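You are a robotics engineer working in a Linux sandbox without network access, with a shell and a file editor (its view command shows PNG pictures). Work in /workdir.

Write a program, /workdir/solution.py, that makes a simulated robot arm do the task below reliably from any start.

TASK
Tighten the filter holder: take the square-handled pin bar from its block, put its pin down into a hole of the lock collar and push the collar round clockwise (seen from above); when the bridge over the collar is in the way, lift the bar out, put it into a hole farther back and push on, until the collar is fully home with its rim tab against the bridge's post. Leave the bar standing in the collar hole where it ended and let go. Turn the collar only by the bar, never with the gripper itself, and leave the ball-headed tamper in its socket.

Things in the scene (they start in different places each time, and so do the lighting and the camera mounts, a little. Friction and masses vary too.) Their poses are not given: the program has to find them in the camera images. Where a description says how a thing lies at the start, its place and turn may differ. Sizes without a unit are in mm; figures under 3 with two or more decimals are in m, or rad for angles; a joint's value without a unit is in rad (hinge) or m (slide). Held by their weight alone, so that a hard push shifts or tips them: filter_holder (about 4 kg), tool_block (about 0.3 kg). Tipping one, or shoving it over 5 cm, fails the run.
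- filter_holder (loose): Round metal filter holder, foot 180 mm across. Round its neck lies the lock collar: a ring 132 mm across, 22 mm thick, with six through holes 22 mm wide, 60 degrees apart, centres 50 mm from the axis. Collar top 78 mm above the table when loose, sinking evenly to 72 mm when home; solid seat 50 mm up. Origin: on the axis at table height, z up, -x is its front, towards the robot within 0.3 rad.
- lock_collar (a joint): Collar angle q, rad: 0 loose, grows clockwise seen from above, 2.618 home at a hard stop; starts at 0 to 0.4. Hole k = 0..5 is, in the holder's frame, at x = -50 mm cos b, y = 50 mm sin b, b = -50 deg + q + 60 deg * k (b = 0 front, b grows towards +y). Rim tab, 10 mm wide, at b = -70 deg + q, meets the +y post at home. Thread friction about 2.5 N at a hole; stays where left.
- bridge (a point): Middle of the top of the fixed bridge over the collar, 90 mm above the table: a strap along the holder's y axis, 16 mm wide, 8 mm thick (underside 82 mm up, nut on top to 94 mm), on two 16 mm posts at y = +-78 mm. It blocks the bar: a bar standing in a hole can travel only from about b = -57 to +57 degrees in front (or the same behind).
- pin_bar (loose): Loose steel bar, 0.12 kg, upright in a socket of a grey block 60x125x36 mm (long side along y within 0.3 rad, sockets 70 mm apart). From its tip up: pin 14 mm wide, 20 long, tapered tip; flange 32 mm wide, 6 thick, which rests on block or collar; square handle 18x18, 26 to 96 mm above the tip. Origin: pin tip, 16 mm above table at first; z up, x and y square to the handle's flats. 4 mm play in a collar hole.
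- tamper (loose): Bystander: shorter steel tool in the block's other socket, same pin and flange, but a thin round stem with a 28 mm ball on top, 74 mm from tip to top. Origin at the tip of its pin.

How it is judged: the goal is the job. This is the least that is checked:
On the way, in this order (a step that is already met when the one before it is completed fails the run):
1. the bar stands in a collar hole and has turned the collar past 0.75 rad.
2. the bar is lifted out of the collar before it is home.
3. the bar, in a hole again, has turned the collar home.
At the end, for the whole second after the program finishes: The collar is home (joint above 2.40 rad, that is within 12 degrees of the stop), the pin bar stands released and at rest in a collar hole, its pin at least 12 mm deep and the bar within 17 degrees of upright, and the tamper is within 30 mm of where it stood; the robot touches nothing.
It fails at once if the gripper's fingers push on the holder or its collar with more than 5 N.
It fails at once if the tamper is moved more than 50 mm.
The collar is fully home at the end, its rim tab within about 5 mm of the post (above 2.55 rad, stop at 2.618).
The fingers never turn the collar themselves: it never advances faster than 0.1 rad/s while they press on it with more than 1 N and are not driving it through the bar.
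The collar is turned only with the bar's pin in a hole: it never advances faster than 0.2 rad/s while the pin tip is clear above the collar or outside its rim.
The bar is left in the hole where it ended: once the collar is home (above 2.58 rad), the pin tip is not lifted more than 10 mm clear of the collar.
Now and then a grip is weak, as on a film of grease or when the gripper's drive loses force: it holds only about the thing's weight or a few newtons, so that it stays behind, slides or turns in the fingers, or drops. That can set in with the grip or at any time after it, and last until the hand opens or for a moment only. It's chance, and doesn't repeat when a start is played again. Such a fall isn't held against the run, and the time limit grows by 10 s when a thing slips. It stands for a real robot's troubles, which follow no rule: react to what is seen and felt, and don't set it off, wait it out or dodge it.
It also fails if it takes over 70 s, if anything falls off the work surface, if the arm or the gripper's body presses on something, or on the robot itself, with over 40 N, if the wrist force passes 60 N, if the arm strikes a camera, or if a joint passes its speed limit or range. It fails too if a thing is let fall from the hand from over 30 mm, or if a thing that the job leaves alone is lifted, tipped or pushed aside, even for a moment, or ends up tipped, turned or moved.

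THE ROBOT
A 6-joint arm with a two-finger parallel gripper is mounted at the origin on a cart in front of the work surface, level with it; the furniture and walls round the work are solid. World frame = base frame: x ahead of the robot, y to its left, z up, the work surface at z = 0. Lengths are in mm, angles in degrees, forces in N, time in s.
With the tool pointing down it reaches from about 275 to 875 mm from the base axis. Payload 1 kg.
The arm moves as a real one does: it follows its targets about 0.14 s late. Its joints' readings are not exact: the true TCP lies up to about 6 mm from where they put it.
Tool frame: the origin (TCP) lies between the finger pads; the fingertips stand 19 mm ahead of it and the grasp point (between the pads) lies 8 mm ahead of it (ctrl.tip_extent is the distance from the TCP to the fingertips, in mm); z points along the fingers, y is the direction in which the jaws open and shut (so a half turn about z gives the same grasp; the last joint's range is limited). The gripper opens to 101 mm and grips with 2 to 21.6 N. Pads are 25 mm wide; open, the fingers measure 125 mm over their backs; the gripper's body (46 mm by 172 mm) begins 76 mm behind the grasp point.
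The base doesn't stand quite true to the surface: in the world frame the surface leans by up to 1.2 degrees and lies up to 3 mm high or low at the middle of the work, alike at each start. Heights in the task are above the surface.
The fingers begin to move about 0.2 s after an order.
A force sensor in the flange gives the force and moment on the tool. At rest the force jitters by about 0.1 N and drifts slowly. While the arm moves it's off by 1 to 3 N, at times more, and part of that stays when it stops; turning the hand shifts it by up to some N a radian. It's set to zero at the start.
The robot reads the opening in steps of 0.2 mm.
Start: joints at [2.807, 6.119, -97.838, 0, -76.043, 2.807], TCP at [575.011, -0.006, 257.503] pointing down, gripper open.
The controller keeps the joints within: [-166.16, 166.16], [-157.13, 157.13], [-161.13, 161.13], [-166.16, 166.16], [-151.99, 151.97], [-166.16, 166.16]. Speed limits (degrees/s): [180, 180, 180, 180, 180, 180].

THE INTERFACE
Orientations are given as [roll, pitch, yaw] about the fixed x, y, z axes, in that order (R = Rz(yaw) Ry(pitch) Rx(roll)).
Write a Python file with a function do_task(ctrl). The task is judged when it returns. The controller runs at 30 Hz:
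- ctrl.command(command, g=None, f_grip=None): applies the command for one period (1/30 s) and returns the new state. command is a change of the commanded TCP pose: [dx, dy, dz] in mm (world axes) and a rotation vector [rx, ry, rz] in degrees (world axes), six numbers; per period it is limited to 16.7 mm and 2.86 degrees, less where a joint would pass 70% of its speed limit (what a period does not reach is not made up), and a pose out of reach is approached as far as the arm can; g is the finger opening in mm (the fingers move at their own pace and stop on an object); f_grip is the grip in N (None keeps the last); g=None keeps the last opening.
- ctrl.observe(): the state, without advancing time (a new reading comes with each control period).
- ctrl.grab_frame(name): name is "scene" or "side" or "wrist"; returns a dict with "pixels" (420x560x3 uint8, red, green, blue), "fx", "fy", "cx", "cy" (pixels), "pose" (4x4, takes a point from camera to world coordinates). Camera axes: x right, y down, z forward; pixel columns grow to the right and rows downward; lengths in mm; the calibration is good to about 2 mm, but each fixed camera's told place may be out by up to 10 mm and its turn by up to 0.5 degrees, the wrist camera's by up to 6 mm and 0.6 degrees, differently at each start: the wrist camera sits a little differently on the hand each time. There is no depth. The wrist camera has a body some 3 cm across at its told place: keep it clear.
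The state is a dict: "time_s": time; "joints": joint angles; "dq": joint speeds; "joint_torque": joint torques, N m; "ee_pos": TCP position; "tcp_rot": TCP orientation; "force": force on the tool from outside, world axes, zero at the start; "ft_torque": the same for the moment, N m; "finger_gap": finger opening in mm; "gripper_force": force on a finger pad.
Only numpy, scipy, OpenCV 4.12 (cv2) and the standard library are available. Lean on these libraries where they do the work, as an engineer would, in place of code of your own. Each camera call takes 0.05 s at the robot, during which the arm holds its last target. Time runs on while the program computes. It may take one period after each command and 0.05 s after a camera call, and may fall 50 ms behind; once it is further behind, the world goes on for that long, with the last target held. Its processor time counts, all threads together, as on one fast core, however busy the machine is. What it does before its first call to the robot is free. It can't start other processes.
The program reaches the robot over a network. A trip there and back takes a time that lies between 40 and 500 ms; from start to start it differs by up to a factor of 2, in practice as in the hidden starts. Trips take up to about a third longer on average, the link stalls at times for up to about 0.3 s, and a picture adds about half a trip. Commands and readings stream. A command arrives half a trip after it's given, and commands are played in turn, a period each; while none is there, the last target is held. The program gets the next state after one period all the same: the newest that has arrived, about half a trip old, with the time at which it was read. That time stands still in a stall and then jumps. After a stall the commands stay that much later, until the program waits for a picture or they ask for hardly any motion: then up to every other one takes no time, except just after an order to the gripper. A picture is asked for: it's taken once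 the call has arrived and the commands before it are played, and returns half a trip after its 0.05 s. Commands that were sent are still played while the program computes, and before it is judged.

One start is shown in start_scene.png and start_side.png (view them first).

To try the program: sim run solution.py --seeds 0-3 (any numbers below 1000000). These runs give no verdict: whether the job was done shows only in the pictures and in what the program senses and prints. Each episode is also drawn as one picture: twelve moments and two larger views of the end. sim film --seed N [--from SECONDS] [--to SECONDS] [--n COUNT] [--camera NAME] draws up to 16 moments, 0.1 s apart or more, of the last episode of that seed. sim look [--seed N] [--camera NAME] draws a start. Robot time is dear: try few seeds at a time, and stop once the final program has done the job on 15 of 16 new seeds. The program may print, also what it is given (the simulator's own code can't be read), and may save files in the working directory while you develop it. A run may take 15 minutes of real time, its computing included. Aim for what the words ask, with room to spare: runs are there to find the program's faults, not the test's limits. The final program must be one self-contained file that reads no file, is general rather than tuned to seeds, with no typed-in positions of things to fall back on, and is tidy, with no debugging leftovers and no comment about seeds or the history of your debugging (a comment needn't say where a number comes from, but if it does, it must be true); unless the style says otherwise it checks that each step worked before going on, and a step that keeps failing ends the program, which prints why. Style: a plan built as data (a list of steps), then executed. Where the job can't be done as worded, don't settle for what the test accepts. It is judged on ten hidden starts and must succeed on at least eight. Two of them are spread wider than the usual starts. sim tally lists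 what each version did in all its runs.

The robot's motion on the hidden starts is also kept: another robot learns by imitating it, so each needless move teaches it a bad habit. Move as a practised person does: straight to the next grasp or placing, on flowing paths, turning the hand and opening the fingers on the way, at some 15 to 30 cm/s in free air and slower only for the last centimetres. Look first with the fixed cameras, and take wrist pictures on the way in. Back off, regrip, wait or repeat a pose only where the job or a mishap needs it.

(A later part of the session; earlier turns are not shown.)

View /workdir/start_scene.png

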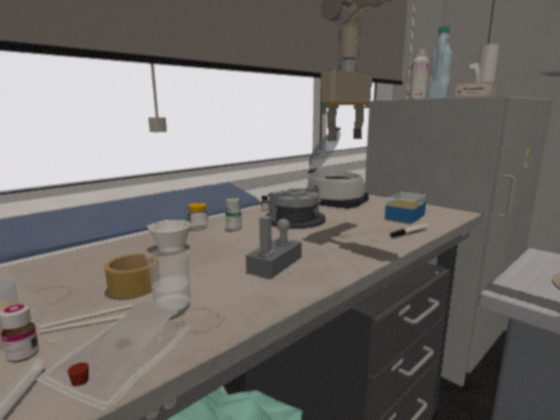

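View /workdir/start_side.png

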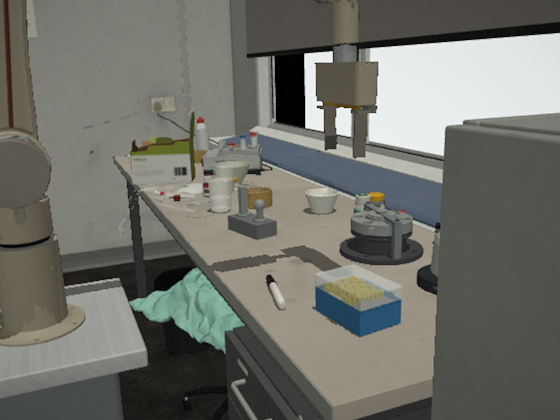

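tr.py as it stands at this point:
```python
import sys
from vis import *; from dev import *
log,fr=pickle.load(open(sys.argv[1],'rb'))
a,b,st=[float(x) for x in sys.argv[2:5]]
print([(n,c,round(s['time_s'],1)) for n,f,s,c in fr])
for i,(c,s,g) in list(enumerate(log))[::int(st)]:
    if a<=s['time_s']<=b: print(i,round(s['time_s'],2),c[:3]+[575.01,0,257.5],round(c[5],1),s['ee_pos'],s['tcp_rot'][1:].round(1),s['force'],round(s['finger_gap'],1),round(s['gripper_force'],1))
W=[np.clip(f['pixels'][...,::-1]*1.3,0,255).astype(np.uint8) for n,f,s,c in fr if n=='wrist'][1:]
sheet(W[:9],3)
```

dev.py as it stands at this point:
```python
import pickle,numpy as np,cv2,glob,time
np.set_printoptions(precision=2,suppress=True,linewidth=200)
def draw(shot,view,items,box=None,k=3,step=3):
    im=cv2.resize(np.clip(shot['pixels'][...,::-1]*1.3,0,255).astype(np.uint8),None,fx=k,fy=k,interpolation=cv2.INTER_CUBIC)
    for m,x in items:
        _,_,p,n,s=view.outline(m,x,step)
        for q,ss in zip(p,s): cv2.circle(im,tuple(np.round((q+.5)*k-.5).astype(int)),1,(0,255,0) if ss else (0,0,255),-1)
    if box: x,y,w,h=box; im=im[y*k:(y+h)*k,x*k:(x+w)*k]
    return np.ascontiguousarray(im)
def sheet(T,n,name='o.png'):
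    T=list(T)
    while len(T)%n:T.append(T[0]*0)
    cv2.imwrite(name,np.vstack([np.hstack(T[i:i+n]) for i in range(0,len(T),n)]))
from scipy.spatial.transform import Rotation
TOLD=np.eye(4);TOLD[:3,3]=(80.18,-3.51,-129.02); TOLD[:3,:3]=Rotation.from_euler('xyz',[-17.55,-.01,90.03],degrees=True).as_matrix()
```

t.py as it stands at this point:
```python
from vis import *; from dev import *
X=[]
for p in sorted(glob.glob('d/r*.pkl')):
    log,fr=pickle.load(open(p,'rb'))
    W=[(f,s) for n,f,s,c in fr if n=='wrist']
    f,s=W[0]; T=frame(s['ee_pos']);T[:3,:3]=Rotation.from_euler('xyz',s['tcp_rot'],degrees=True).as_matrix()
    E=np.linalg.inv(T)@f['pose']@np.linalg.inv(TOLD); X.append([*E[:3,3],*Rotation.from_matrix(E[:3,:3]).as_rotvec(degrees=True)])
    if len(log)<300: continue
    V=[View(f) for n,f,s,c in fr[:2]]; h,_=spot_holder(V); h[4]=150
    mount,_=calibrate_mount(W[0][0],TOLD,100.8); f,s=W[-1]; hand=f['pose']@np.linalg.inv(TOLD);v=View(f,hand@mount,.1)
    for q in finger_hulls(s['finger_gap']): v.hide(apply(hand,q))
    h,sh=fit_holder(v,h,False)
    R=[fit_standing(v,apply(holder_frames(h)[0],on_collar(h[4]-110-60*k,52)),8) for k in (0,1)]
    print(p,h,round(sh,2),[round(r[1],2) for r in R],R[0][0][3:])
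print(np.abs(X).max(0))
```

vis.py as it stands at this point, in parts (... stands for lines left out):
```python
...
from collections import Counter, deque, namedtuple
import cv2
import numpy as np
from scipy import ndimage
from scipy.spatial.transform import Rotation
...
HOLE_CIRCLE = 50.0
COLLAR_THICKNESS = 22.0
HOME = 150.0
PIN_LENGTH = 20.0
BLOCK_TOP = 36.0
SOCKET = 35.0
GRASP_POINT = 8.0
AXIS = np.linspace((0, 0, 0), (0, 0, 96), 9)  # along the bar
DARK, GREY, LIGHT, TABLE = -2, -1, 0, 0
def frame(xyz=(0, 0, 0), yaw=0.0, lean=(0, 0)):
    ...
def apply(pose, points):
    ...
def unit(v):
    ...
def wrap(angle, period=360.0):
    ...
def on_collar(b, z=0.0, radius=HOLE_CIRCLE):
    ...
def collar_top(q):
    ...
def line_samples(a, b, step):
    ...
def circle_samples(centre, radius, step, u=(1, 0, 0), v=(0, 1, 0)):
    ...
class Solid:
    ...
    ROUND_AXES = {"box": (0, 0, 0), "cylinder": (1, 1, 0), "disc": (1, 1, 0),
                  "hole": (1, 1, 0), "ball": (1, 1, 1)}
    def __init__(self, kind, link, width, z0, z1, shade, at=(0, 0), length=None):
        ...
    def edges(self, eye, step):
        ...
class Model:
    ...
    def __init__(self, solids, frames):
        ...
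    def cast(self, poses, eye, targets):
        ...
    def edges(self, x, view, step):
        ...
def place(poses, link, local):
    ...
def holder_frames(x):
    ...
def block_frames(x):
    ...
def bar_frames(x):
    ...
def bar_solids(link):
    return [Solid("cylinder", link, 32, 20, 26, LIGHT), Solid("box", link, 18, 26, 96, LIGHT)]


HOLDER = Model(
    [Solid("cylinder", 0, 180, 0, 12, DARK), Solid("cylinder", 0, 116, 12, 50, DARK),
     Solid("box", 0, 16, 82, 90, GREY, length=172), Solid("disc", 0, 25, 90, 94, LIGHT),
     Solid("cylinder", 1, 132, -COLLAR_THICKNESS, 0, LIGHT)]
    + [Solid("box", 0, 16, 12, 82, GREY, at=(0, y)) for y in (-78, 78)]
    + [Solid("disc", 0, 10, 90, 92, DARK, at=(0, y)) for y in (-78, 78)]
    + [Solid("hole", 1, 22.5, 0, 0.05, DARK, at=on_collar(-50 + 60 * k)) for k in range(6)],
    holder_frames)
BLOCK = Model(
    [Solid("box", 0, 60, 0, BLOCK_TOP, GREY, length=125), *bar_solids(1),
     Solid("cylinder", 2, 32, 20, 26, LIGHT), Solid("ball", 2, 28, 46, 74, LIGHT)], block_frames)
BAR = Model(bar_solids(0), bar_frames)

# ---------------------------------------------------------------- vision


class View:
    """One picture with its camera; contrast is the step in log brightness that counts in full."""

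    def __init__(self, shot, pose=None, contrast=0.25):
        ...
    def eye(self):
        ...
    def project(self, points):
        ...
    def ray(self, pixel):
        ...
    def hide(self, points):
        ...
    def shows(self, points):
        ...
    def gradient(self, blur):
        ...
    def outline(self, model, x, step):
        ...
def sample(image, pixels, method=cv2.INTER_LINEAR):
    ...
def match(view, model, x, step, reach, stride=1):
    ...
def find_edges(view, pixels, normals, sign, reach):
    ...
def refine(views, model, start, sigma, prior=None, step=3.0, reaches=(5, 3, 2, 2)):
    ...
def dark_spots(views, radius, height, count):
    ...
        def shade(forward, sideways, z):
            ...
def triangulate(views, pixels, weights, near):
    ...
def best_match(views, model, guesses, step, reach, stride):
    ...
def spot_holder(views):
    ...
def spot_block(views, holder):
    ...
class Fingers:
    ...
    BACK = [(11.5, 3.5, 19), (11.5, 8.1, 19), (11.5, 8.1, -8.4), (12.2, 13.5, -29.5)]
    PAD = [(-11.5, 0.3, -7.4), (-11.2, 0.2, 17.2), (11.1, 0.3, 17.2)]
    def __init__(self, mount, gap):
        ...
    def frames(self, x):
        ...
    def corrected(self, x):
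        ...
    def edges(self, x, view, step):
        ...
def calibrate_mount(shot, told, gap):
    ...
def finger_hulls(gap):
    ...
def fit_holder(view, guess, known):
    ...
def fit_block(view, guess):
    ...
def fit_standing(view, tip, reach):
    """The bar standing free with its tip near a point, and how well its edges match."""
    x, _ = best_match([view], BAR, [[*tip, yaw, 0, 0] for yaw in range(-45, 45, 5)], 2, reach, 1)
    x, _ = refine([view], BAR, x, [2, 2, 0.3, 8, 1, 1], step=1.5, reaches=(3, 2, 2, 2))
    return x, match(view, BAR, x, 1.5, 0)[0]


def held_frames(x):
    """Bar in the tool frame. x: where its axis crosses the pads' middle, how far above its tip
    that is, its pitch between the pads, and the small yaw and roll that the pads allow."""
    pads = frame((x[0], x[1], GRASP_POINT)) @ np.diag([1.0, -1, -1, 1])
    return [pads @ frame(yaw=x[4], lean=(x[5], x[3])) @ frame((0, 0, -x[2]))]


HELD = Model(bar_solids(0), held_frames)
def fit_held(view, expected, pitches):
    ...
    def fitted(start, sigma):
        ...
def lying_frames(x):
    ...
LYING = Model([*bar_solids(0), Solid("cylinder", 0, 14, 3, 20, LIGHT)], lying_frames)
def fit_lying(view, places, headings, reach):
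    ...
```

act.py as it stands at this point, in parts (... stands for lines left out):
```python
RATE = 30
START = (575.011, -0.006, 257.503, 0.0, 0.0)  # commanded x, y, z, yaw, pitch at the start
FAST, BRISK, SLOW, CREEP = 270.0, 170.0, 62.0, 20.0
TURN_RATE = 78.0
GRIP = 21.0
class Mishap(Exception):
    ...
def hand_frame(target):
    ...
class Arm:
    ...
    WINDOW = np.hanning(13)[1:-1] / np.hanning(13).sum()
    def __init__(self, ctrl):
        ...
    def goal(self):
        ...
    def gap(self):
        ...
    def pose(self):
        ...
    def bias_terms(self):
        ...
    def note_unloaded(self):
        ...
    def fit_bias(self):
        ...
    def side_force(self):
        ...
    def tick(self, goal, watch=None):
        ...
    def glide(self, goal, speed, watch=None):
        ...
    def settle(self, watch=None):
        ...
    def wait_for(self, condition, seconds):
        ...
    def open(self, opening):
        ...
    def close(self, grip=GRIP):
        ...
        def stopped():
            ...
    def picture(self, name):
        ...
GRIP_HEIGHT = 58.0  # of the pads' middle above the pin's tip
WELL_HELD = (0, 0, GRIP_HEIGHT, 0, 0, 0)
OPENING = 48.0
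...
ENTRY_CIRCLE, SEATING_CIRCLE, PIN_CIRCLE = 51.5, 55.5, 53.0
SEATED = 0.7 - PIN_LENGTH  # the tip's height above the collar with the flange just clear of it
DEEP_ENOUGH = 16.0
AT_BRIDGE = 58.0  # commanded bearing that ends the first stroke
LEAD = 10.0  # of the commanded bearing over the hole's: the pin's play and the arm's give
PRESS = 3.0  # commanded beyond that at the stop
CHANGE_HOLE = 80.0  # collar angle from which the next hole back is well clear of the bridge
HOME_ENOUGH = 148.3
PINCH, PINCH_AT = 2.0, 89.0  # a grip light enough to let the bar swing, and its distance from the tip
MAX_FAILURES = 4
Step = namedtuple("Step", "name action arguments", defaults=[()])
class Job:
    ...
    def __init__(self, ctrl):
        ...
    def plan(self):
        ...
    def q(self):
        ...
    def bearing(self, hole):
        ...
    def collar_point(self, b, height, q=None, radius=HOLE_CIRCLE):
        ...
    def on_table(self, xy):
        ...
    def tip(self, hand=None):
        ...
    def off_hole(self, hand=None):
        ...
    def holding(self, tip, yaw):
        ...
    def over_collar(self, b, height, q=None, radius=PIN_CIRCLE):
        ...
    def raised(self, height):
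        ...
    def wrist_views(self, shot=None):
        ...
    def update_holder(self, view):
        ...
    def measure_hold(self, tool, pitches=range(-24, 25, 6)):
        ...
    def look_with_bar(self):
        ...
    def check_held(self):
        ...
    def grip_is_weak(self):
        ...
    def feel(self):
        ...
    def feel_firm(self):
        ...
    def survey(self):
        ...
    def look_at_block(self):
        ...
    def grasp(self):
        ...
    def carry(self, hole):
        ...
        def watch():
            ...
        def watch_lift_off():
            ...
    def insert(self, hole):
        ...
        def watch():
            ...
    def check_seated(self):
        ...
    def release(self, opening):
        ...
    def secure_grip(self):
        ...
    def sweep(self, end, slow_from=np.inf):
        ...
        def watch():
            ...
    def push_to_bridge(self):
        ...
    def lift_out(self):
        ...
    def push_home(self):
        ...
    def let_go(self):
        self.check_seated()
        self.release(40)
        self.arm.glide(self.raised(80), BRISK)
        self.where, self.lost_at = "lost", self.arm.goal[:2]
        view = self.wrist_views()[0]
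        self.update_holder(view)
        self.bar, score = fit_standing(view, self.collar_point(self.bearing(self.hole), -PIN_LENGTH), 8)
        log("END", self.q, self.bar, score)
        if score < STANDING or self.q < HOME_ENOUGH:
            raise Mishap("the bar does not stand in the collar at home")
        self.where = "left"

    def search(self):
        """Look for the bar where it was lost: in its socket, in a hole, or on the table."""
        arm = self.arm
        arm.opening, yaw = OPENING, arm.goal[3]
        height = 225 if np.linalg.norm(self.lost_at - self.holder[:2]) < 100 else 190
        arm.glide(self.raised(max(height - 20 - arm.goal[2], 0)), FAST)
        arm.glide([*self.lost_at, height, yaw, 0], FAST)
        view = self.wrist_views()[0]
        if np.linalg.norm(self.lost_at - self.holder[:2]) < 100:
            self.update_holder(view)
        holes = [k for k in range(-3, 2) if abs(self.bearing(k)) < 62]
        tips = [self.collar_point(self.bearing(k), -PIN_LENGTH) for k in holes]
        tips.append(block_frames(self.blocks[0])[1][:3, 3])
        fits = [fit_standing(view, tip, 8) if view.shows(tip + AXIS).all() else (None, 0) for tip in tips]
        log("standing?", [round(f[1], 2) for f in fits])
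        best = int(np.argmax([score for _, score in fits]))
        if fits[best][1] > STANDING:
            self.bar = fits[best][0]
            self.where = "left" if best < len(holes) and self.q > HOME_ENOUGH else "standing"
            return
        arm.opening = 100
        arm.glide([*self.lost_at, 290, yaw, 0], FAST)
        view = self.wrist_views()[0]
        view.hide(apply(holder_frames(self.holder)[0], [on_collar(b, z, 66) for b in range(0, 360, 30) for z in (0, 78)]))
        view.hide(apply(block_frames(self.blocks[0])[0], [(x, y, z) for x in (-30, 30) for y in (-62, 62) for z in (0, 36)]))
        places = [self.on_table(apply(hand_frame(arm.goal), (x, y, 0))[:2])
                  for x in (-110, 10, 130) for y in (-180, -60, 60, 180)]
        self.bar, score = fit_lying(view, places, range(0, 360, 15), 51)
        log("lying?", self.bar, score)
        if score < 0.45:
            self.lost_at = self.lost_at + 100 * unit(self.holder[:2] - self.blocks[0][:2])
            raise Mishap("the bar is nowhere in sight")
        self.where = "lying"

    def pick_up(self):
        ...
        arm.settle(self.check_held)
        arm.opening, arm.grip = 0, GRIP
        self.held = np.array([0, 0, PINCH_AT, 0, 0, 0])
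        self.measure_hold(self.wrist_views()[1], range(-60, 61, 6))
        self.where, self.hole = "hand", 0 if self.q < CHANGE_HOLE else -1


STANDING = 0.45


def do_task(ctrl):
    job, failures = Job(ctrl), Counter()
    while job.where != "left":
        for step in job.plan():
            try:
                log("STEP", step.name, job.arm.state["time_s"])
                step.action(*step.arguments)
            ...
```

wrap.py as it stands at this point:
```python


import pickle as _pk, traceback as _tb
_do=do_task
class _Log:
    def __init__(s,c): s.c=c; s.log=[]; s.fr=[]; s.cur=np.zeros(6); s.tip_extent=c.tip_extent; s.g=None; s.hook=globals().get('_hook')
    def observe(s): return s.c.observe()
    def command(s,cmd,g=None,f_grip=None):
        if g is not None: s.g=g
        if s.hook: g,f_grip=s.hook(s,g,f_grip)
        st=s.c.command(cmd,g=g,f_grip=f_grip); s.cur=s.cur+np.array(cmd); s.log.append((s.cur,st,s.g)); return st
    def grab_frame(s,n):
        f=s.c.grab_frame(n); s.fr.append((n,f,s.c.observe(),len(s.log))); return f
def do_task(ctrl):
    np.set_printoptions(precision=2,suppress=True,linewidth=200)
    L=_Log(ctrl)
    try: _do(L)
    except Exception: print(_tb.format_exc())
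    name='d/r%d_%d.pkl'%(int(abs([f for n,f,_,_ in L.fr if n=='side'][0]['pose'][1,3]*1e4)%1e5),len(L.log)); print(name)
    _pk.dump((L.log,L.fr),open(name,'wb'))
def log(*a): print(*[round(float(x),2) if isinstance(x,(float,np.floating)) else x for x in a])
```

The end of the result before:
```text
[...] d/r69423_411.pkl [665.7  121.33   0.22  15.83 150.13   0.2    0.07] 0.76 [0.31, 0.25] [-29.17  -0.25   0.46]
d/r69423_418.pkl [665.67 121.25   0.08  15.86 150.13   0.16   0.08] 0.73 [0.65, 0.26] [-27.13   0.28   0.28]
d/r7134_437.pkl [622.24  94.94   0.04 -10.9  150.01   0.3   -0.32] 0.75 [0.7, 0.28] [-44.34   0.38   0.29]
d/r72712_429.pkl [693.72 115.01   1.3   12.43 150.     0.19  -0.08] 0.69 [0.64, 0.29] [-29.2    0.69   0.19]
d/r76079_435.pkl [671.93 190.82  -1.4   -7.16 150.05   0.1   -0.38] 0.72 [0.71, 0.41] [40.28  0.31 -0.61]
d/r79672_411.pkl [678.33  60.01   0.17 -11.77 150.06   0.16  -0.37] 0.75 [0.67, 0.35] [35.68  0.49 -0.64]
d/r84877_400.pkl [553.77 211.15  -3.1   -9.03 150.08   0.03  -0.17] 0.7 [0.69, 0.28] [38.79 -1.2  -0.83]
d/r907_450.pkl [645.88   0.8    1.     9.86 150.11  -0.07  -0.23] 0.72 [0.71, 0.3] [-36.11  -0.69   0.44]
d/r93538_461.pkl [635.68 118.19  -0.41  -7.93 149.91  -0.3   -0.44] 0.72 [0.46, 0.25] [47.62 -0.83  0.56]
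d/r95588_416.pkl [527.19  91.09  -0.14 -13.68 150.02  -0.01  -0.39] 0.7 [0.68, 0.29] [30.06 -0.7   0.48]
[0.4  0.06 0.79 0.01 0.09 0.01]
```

```bash
cd /workdir; python3 - <<'E'
s=open('vis.py').read()
s=s.replace('''BAR = Model(bar_solids(0), bar_frames)
''','''BAR = Model(bar_solids(0), bar_frames)
EMPTY_HOLE = Model([Solid("hole", 0, 22.5, PIN_LENGTH, PIN_LENGTH + 0.05, DARK)], lambda x: [frame(x)])
''')
s=s.replace('''def held_frames(x):''','''def find_in_hole(view, tip):
    """The bar, if it stands in the collar hole where its tip would be at this point."""
    bar, score = fit_standing(view, tip, 8)
    empty = match(view, EMPTY_HOLE, tip, 1.5, 2)[0]
    log("inhole", score, empty)
    return bar if score > max(0.3, empty + 0.1) else None


def held_frames(x):''')
open('vis.py','w').write(s)
s=open('act.py').read()
s=s.replace('''        self.bar, score = fit_standing(view, self.collar_point(self.bearing(self.hole), -PIN_LENGTH), 8)
        log("END", self.q, self.bar, score)
        if score < STANDING or self.q < HOME_ENOUGH:''','''        self.bar = find_in_hole(view, self.collar_point(self.bearing(self.hole), -PIN_LENGTH))
        log("END", self.q, self.bar)
        if self.bar is None or self.q < HOME_ENOUGH:''')
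a=s.index('        arm.opening, yaw = OPENING, arm.goal[3]'); b=s.index('        arm.opening = 100')
s=s[:a]+'''        arm.opening, yaw = OPENING, arm.goal[3]
        at_holder = np.linalg.norm(self.lost_at - self.holder[:2]) < 100
        height = 215 if at_holder else 180
        arm.glide(self.raised(max(height - 20 - arm.goal[2], 0)), FAST)
        arm.glide([*self.lost_at, height, yaw, 0], FAST)
        view = self.wrist_views()[0]
        socket = block_frames(self.blocks[0])[1][:3, 3]
        if at_holder:
            self.update_holder(view)
            for b in sorted(map(self.bearing, range(-3, 2)), key=lambda b: abs(self.holder[3] - b - yaw)):
                self.bar = find_in_hole(view, self.collar_point(b, -PIN_LENGTH)) if abs(b) < 60 else None
                if self.bar is not None:
                    self.where = "standing" if self.q < HOME_ENOUGH else "left"
                    return
        elif np.linalg.norm(self.lost_at - socket[:2]) < 60:
            self.bar, score = fit_standing(view, socket, 6)
            log("insocket", score)
            if score > 0.52:
                self.where = "standing"
                return
'''+s[b:]
s=s.replace("STANDING = 0.45\n\n\n","")
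open('act.py','w').write(s)
s=open('wrap.py').read()
s=s.replace("s.log.append((s.cur,st,s.g)); return st","s.log.append((s.cur,st,s.g)); return _fake(st)").replace("def observe(s): return s.c.observe()","def observe(s): return _fake(s.c.observe())")
s=s.replace("def log(*a): print(","def log(*a):\n    if a[0]=='STEP': _S.update(step=a[1],n=0)\n    print(")
s+='''
_S=dict(step='',n=0,on=False,done=False,m=0)
def _fake(st):
    if FAULT and FAULT[2]=='grease' and _S['on'] and st['finger_gap']>14: st=dict(st,finger_gap=18.0,gripper_force=21.0)
    return st
def _hook(s,g,f):
    if not FAULT: return g,f
    step,at,kind=FAULT; _S['n']+=1
    if not _S['done'] and _S['step']==step and _S['n']==at:
        _S.update(on=True,done=True); print('  >>> inject',FAULT)
        return {'drop':(26,21),'grease':(19.5,21),'weak':(0,2)}[kind]
    if _S['on']:
        _S['m']+=1
        if g: _S['on']=False
        elif kind=='drop' and _S['m']==8: _S['on']=False; return 0,21
    return g,f
'''
open('wrap.py','w').write(s)
E
cat > go.sh <<'E'
# usage: go.sh seeds [fault]
(cat vis.py act.py wrap.py; echo "FAULT=${2:-None}") > run.py; sim run run.py --seeds $1 > out.txt; cat out.txt >> all.txt; grep -vE "${3:-xxxx}" out.txt
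E
sh go.sh 5 "('carry it over a hole',22,'drop')"; sh go.sh 6 "('lift the bar out',1,'grease')";  sh go.sh 7 "('push to the bridge',12,'weak')"
```

```text
seed 5: stopped at 36.18 s: the arm or the gripper's body pressed on something with over 40 N (arm upper on work_table_c0) (36.18 s, 8.6 s of it while the program computed)
  peaks (forces smoothed over 0.04 s; joint_speed as a share of its limit): {'wrist_N': 24.49, 'joint_speed': 1.07}
  printed:
    STEP find the holder and the block 0.0
    survey 0.98 [674.68 200.59   0.   -10.    12.     0.     0.  ] 0.48 [505.7  425.76   0.   -25.     1.  ] [  80.38   -3.47 -129.93]
    holder [670.65 192.46  -1.09  -7.28  11.29   0.47  -0.39] 0.75
    STEP look at the bar 0.76
    block [504.93 417.08  -3.66 -23.74   1.  ] 0.7 [517.61 449.7   12.24 -28.08  -0.15   0.78] 0.95
    STEP take the bar 3.68
    grasp 17.98 21.0 [ 2.25 -0.36  0.43]
    STEP carry it over a hole 5.56
      >>> inject ('carry it over a hole', 22, 'drop')
    carry it over a hole: the bar left the fingers
    STEP find the bar again 7.02
    lying? [554.87 275.21  -2.08  97.35] 0.38
    find the bar again: the bar is nowhere in sight
    STEP find the bar again 9.21
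    holder [670.21 188.98  -1.77  -7.07  11.44  -0.64   0.08] 0.85
    inhole 0.25 0.94
    inhole 0.53 0.98
    lying? [773.34 376.02  -3.58 294.05] 0.42
    find the bar again: the bar is nowhere in sight
    STEP find the bar again 12.35
    holder [669.81 189.54  -1.2   -7.02  11.51  -0.58   0.16] 0.77
    inhole 0.36 0.95
    inhole 0.34 0.88
    lying? [749.73  30.32   0.48 439.98] 0.4
    find the bar again: the bar is nowhere in sight
    STEP find the bar again 15.59
    lying? [778.97 235.98  -2.59  19.05] 0.48
    STEP pick the fallen bar up 18.93
    lying [775.9  255.01  -2.59  24.44] 0.22
    pick the fallen bar up: the bar is not where it was expected
    STEP find the bar again 21.51
    lying? [888.39  56.34  -0.67  89.04] 0.55
    STEP pick the fallen bar up 23.51
    lying [892.07  56.2   -0.67 268.17] 0.29
    pick the fallen bar up: the bar is not where it was expected
    STEP find the bar again 26.6
    lying? [933.52  10.6   -0.53   0.42] 0.49
    STEP pick the fallen bar up 28.59
    lying [925.28  -7.61  -0.53  -1.13] 0.39
    pick the fallen bar up: the bar is not where it was expected
    STEP find the bar again 31.54
    lying? [ 758.61 -108.71    0.99  187.01] 0.48
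    STEP pick the fallen bar up 33.52
seed 5 drawn, picture: /workdir/pics/film_39_5.png
1 run
seed 6: ran (23.02 s, 1.48 s of it while the program computed)
  peaks (forces smoothed over 0.04 s; joint_speed as a share of its limit): {'wrist_N': 6.09, 'joint_speed': 0.45}
  printed:
    STEP find the holder and the block 0.0
    survey 0.96 [584.08  13.48   0.     0.    12.     0.     0.  ] 0.34 [651.36 266.01   0.   -15.     1.  ] [  80.04   -3.52 -128.35]
    holder [575.63   6.86   0.72  -4.09   4.75  -0.17   0.17] 0.76
    STEP look at the bar 0.68
    block [643.74 259.62   0.22 -18.28   1.  ] 0.7 [653.29 293.05  16.09  -8.74   0.04   0.69] 0.87
    STEP take the bar 2.92
    grasp 17.82 20.96 [ 0.13 -0.58  0.17]
    STEP carry it over a hole 4.73
    held [ 0.24 -0.11 60.35  0.1  -0.45  0.23] 0.84 17.82 20.96
    holder [575.4    5.67   1.16  -4.     4.88  -0.76   0.39] 0.8
    STEP put the pin in 7.12
    STEP make sure of the grip 8.26
    STEP push to the bridge 8.26
    STEP make sure of the grip 10.12
    STEP lift the bar out 10.12
      >>> inject ('lift the bar out', 1, 'grease')
    held [ 1.3  -0.06 98.35  0.2  -2.6  -0.23] 0.7 18.0 21.0
    holder [576.44   6.02   1.74  -4.05  96.48  -0.45   0.26] 0.72
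    lift the bar out: the bar moved in the grip
    STEP put the pin in 11.18
    STEP make sure of the grip 12.15
    held [ 2.1  -0.54 99.69 -0.73  0.56  0.29] 0.63 18.0 21.0
    holder [576.47   6.35   1.6   -4.08  96.42  -0.2    0.21] 0.75
    seated 3.1 -19.96
    STEP lift the bar out 14.55
    held [ 0.03 -0.07 61.16  1.31  0.25  0.13] 0.8 17.82 21.0
    holder [576.5    6.46   1.44  -4.07  96.45  -0.04   0.15] 0.77
    STEP put the pin in farther back 15.59
    STEP make sure of the grip 17.4
    STEP push home 17.4
    held [ 0.   -0.14 62.06  0.06 -0.56  0.53] 0.64 17.82 21.02
    holder [576.51   6.45   1.54  -4.14 149.88   0.17   0.06] 0.69
    home 10.0 4.45 [-1.11 -6.96 -1.11] [-5.31 -3.05 -2.98]
    seated 6.13 -23.4
    STEP let go 19.2
    seated 6.13 -23.4
    holder [576.72   7.01   1.02  -4.03 150.07   0.22  -0.03] 0.71
    inhole 0.69 0.35
    END 150.07 [542.93  45.44  53.09 -46.95   0.73  -0.26]
    d/r28006_515.pkl
seed 6 drawn, picture: /workdir/pics/film_40_6.png
1 run
seed 7: ran (16.67 s, 1.43 s of it while the program computed)
  peaks (forces smoothed over 0.04 s; joint_speed as a share of its limit): {'wrist_N': 5.32, 'joint_speed': 0.4}
  printed:
    STEP find the holder and the block 0.0
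    survey 0.89 [548.09 217.62   0.   -10.    12.     0.     0.  ] 0.45 [371.94 250.86   0.    10.    -1.  ] [  80.13   -3.5  -128.79]
    holder [550.82 211.74  -2.08  -9.33  17.9    0.12   0.28] 0.72
    STEP look at the bar 1.07
    block [376.36 249.69  -3.67   8.74  -1.  ] 0.74 [380.58 214.89  12.22   1.96  -0.86   0.48] 0.93
    STEP take the bar 3.43
    grasp 17.82 20.97 [-0.23  0.14  0.55]
    STEP carry it over a hole 5.4
    held [ 0.11 -0.04 58.98  0.46  0.23  0.01] 0.76 17.82 20.96
    holder [552.61 209.31  -1.72  -9.07  18.14  -0.77   0.48] 0.79
    STEP put the pin in 7.12
    STEP make sure of the grip 8.28
    STEP push to the bridge 8.28
      >>> inject ('push to the bridge', 12, 'weak')
    push to the bridge: the grip gave way
    STEP make sure of the grip 8.89
    held [-0.68  0.25 77.87 17.23 -2.16 -1.13] 0.31 23.6 2.32
    holder [552.91 210.    -1.31  -8.94  35.75  -0.58   0.51] 0.73
    seated 32.17 -34.34
    make sure of the grip: the pin is not down in its hole
    STEP put the pin in 9.6
    STEP make sure of the grip 11.24
    held [ 6.7  -0.06 70.24 10.42  0.54  0.12] 0.77 17.98 2.0
    holder [553.07 209.57  -1.38  -8.98  42.87  -0.64   0.15] 0.72
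    seated 10.94 -5.2
    make sure of the grip: the pin is not down in its hole
    STEP put the pin in 11.72
    STEP make sure of the grip 12.98
    held [ 7.93 -0.1  70.05 11.81  1.61  0.02] 0.7 17.98 2.0
    holder [553.42 209.75  -1.4   -8.98  42.9   -0.67  -0.12] 0.8
    seated 8.73 -18.04
    make sure of the grip: the pin is not down in its hole
    STEP put the pin in 13.43
    STEP make sure of the grip 14.73
    held [ 8.09 -0.1  68.43 11.63  1.7   0.07] 0.76 17.98 2.0
    holder [553.97 209.67  -1.55  -8.96  42.86  -0.71  -0.41] 0.79
    seated 9.66 -16.98
    make sure of the grip: the pin is not down in its hole
    Giving up: the step 'make sure of the grip' keeps failing.
    d/r84877_309.pkl
seed 7 drawn, picture: /workdir/pics/film_41_7.png
1 run
```

```bash
cd /workdir; sim film --seed 5 --from 6.5 --to 11.5 --n 12 --camera wrist; python3 tr.py d/r84877_309.pkl 8.3 12 3
```

View /workdir/pics/film_39_5.png

View /workdir/o.png

```text
picture: /workdir/pics/part_0_5.png
[('scene', 0, 0.3), ('side', 0, 0.7), ('wrist', 0, 1.1), ('wrist', 44, 3.4), ('wrist', 138, 7.1), ('wrist', 195, 9.6), ('wrist', 240, 11.7), ('wrist', 275, 13.4), ('wrist', 309, 15.1)]
168 8.31 [502.35 188.87 123.92] 22.6 [503.54 189.33 135.89] [-0.  22.8] [-1.11  0.59 -0.99] 17.8 21.0
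171 8.45 [502.63 190.8  123.9 ] 20.8 [502.79 188.98 128.62] [-0.1 22.8] [-0.51  1.56 -1.52] 17.8 21.0
174 8.53 [502.34 195.51 123.8 ] 15.9 [502.79 188.9  126.  ] [-0.1 22.8] [-0.7   1.03 -0.83] 17.8 21.0
177 8.63 [501.35 201.5  123.6 ] 9.4 [502.81 188.91 124.87] [-0.1 22.7] [-0.26  0.87 -0.74] 17.8 21.0
180 8.75 [500.7  207.59 123.28] 2.7 [502.77 189.17 124.15] [-0.  21.4] [-0.4   0.37 -0.87] 17.8 21.0
183 8.86 [500.76 213.72 122.93] -4.0 [502.46 191.6  123.13] [ 0.  17.7] [ 0.78 -0.48 -1.39] 17.8 21.0
186 8.95 [501.5  219.67 122.58] -10.6 [502.38 196.05 123.33] [-0.  12.8] [ 1.05 -0.71 -0.34] 18.8 2.0
189 9.04 [502.4  224.06 122.32] -15.5 [501.69 200.58 123.47] [-0.   7.1] [ 0.62 -2.15  0.61] 21.1 2.2
192 9.16 [502.81 225.67 122.22] -17.3 [501.73 207.   124.32] [-0.1 -0. ] [ 1.93 -2.75  1.12] 22.8 2.3
195 9.76 [502.85 225.8  122.28] -17.4 [503.43 224.44 123.52] [ -0.1 -17.4] [-0.88 -4.08  4.08] 23.6 2.4
198 9.84 [502.85 225.8  124.82] -17.4 [503.41 224.95 123.39] [ -0.1 -17.4] [-0.66 -4.07  4.53] 23.4 2.4
201 9.98 [502.85 225.8  134.65] -17.4 [503.39 225.48 123.14] [ -0.1 -17.4] [-0.33 -4.08  4.69] 23.3 2.4
204 10.09 [502.84 225.78 150.42] -17.4 [503.32 225.7  122.95] [ -0.1 -17.4] [-0.34 -4.11  4.6 ] 22.9 2.3
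207 10.19 [502.75 225.04 164.89] -16.5 [502.8  225.71 123.23] [  0.  -17.4] [ 0.3  -3.45  1.55] 22.9 2.2
210 10.26 [502.39 222.19 172.24] -12.9 [501.02 225.21 124.6 ] [  0.2 -17.4] [ 1.15 -2.08 -2.9 ] 22.6 2.1
213 10.36 [501.81 217.59 173.71] -7.1 [498.71 225.17 133.86] [  0.6 -17.4] [-1.15 -2.18 -3.82] 21.9 1.9
216 10.49 [501.19 212.77 173.88] -1.0 [503.87 227.34 158.71] [ -0.7 -16.5] [ 0.93 -0.95 -0.48] 18.0 2.0
219 10.59 [500.72 209.16 171.71] 3.5 [504.52 225.29 170.56] [ -2.7 -14.1] [ 0.49 -0.36  0.64] 18.0 2.0
222 10.67 [500.22 207.74 165.6 ] 5.2 [504.23 222.94 173.66] [ -5.  -11.1] [-0.2   0.6  -0.28] 18.0 2.0
225 10.78 [498.51 207.41 158.98] 5.3 [501.79 217.44 175.08] [-9.5 -5. ] [-1.17 -0.07 -0.72] 18.0 2.0
228 10.88 [496.08 207.14 153.81] 5.3 [500.45 212.98 175.19] [-13.3  -0. ] [-1.76  0.75  0.12] 18.0 2.0
231 10.97 [494.94 206.98 148.43] 5.3 [499.62 210.46 172.55] [-15.5   2.8] [-0.54  0.79 -1.36] 18.0 2.0
234 11.06 [494.81 206.93 144.01] 5.3 [498.52 208.96 166.95] [-16.6   4.4] [-0.98  0.99 -0.44] 18.0 2.0
237 11.18 [494.79 206.91 142.34] 5.3 [497.06 208.1  159.63] [-17.1   5.1] [-1.21  0.74 -0.34] 18.0 2.0
240 11.9 [494.79 206.91 142.26] 5.3 [495.1  207.29 142.88] [-17.3   5.3] [-3.37  0.52  4.46] 18.0 2.0
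243 11.93 [494.79 206.91 144.35] 5.3 [495.06 207.28 142.8 ] [-17.3   5.3] [-2.81 -0.09  4.42] 18.0 2.0
```

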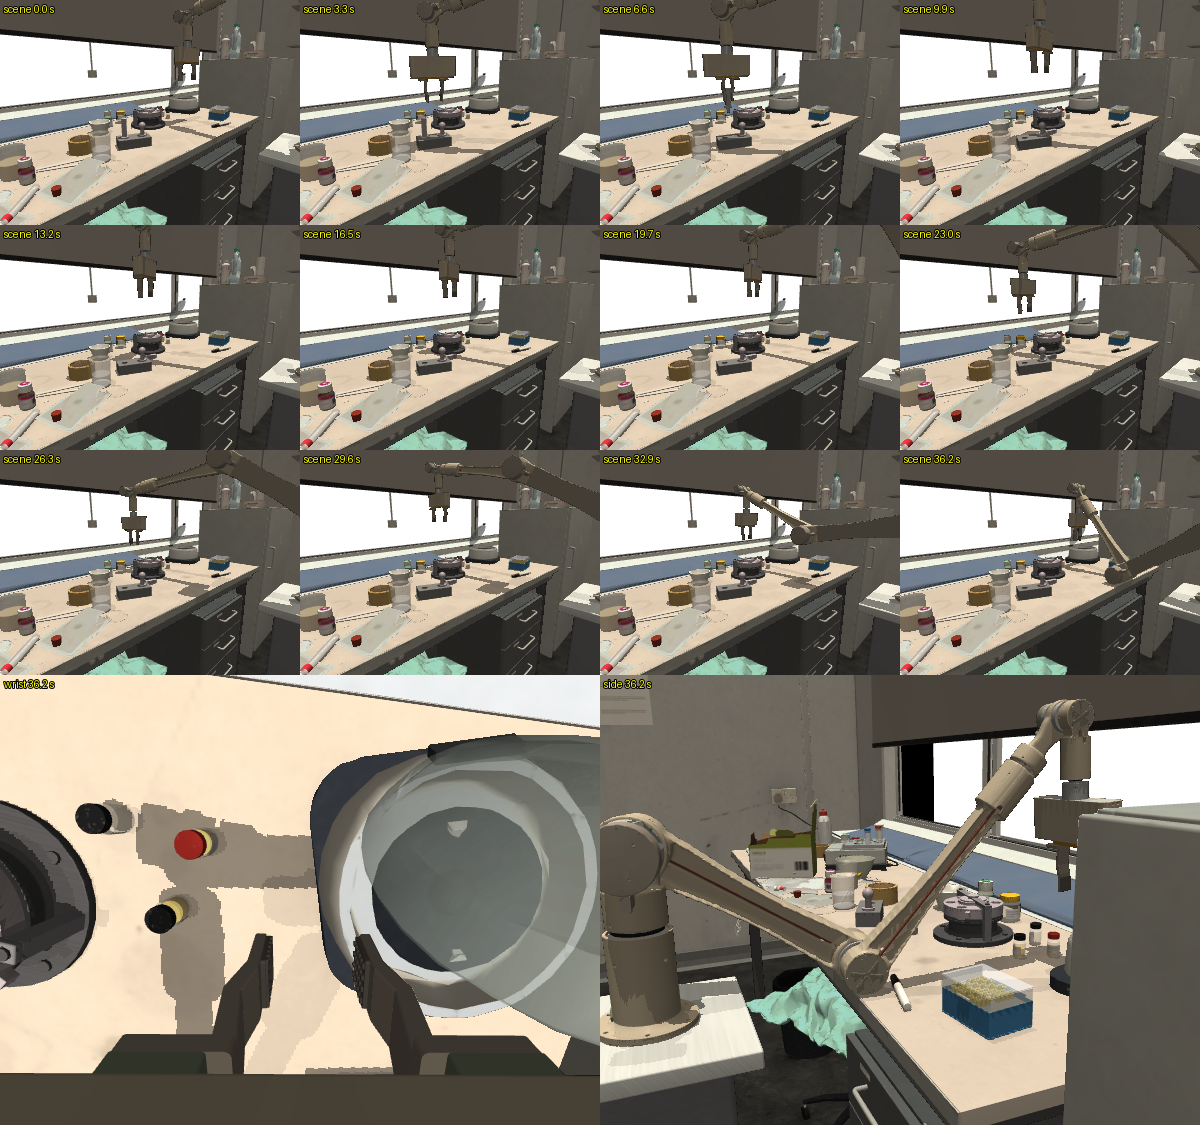

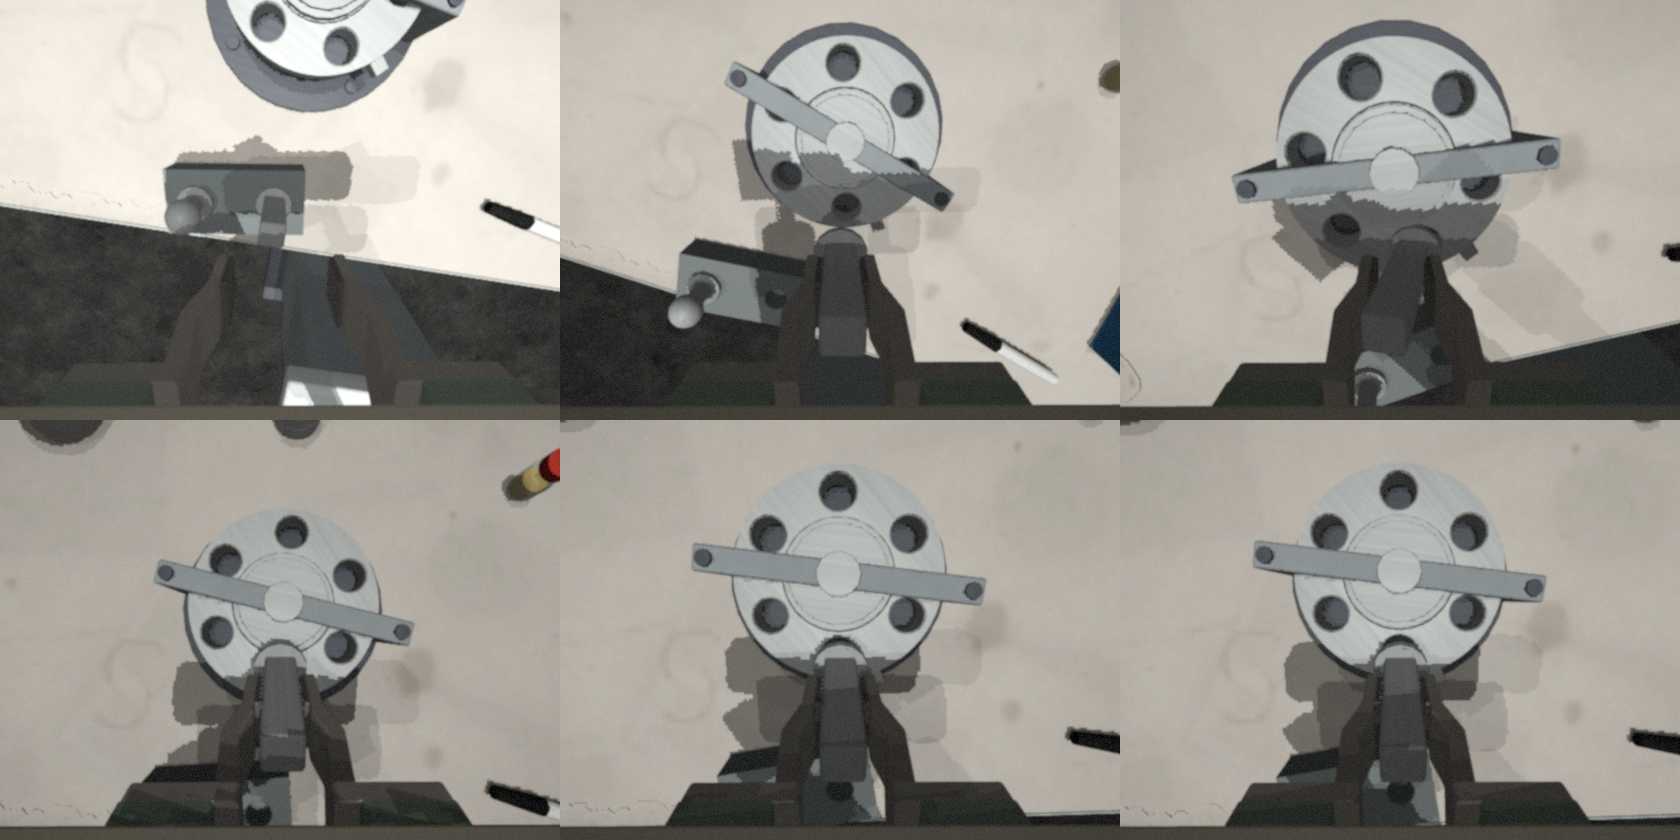

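View /workdir/pics/part_0_5.png

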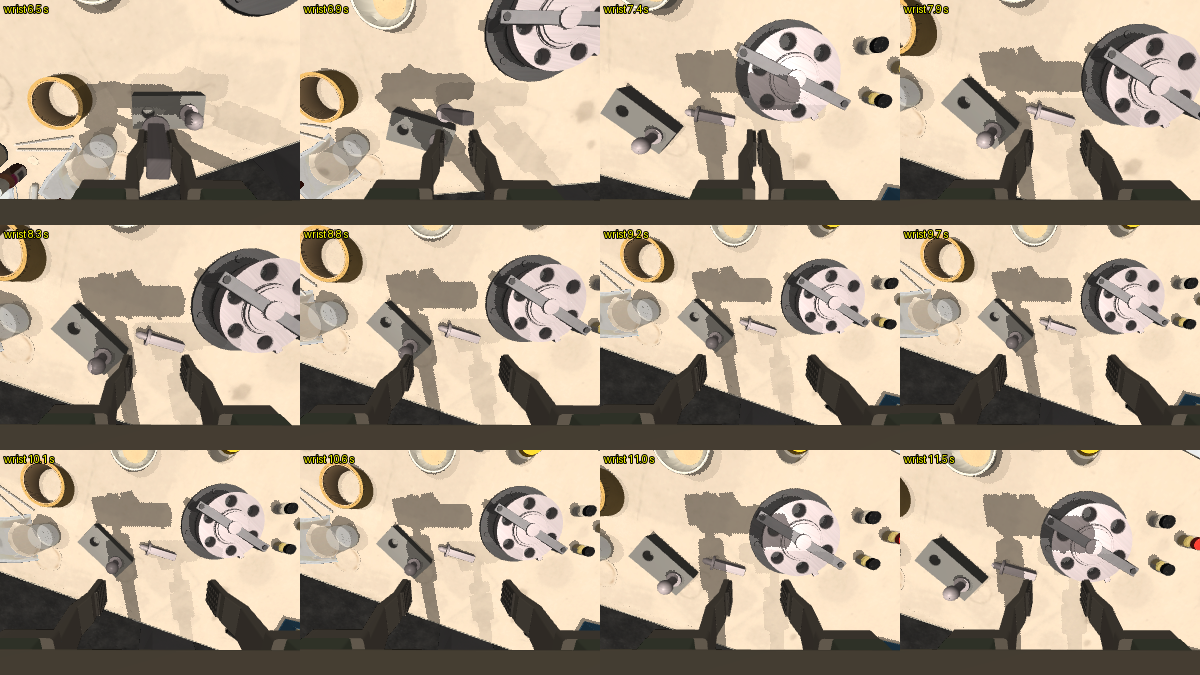

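```bash
cd /workdir; cat > t.py <<'E'
import vis
from vis import *; from dev import *
D=[]
for p in sorted(glob.glob('d/r*.pkl')):
    log,fr=pickle.load(open(p,'rb'))
    W=[(f,s) for n,f,s,c in fr if n=='wrist']
    if len(W)!=6 or len(log)<390 or '69423_411' in p: continue
    V=[View(f) for n,f,s,c in fr[:2]]; h,_=spot_holder(V); h[4]=150
    mount,_=calibrate_mount(W[0][0],TOLD,100.8); f,s=W[4]; hand=f['pose']@np.linalg.inv(TOLD)
    v=View(f,hand@mount,.1);ts=[]
    for f,s in W[2:5]:
        t=View(f,mount,.1)
        for q in finger_hulls(s['finger_gap']): t.hide(q)
        ts.append(t)
    v.free=t.free; h,sh=fit_holder(v,h,False); D.append((ts,hand,h))
for fw,hw,top in[(32,18,96),(31.6,17.6,96),(32,18,95),(31.6,17.4,95.5),(31.5,17,95.5)]:
    vis.HELD=Model([Solid("cylinder",0,fw,20,26,LIGHT),Solid("box",0,hw,26,top,LIGHT)],held_frames)
    R=[]
    for ts,hand,h in D:
        x=[0,0,58,0,0,0];r=[]
        for t in ts: x,sc=fit_held(t,x,[0]); r+=[x[0],x[2],x[3],sc]
        tip=apply(np.linalg.inv(holder_frames(h)[1]),(hand@held_frames(x)[0])[:3,3]); R.append(r+[tip[2],np.hypot(*tip[:2])])
    print(fw,hw,top,np.mean(R,0),np.std(R,0)[-2:])
E
OMP_NUM_THREADS=1 python3 t.py
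```

```text
32 18 96 [ -0.1   59.02   0.38   0.74  -0.31  59.42   0.14   0.71  -0.72  59.85   0.16   0.54 -21.85  51.98] [0.51 0.26]
31.6 17.6 96 [  0.31  58.5    0.32   0.74   0.38  58.43   0.32   0.7    0.11  58.63   0.38   0.54 -20.63  51.38] [0.36 0.25]
32 18 95 [ -0.24  58.57  -0.15   0.75  -0.31  58.7   -0.26   0.71  -0.62  59.01  -0.28   0.55 -21.02  51.44] [0.34 0.28]
31.6 17.4 95.5 [  0.5   57.82   0.25   0.75   0.76  57.46   0.32   0.71   0.59  57.51   0.4    0.55 -19.51  50.92] [0.33 0.26]
31.5 17 95.5 [  0.86  57.26   0.35   0.75   1.3   56.62   0.47   0.71   1.3   56.39   0.7    0.54 -18.38  50.5 ] [0.51 0.25]
```

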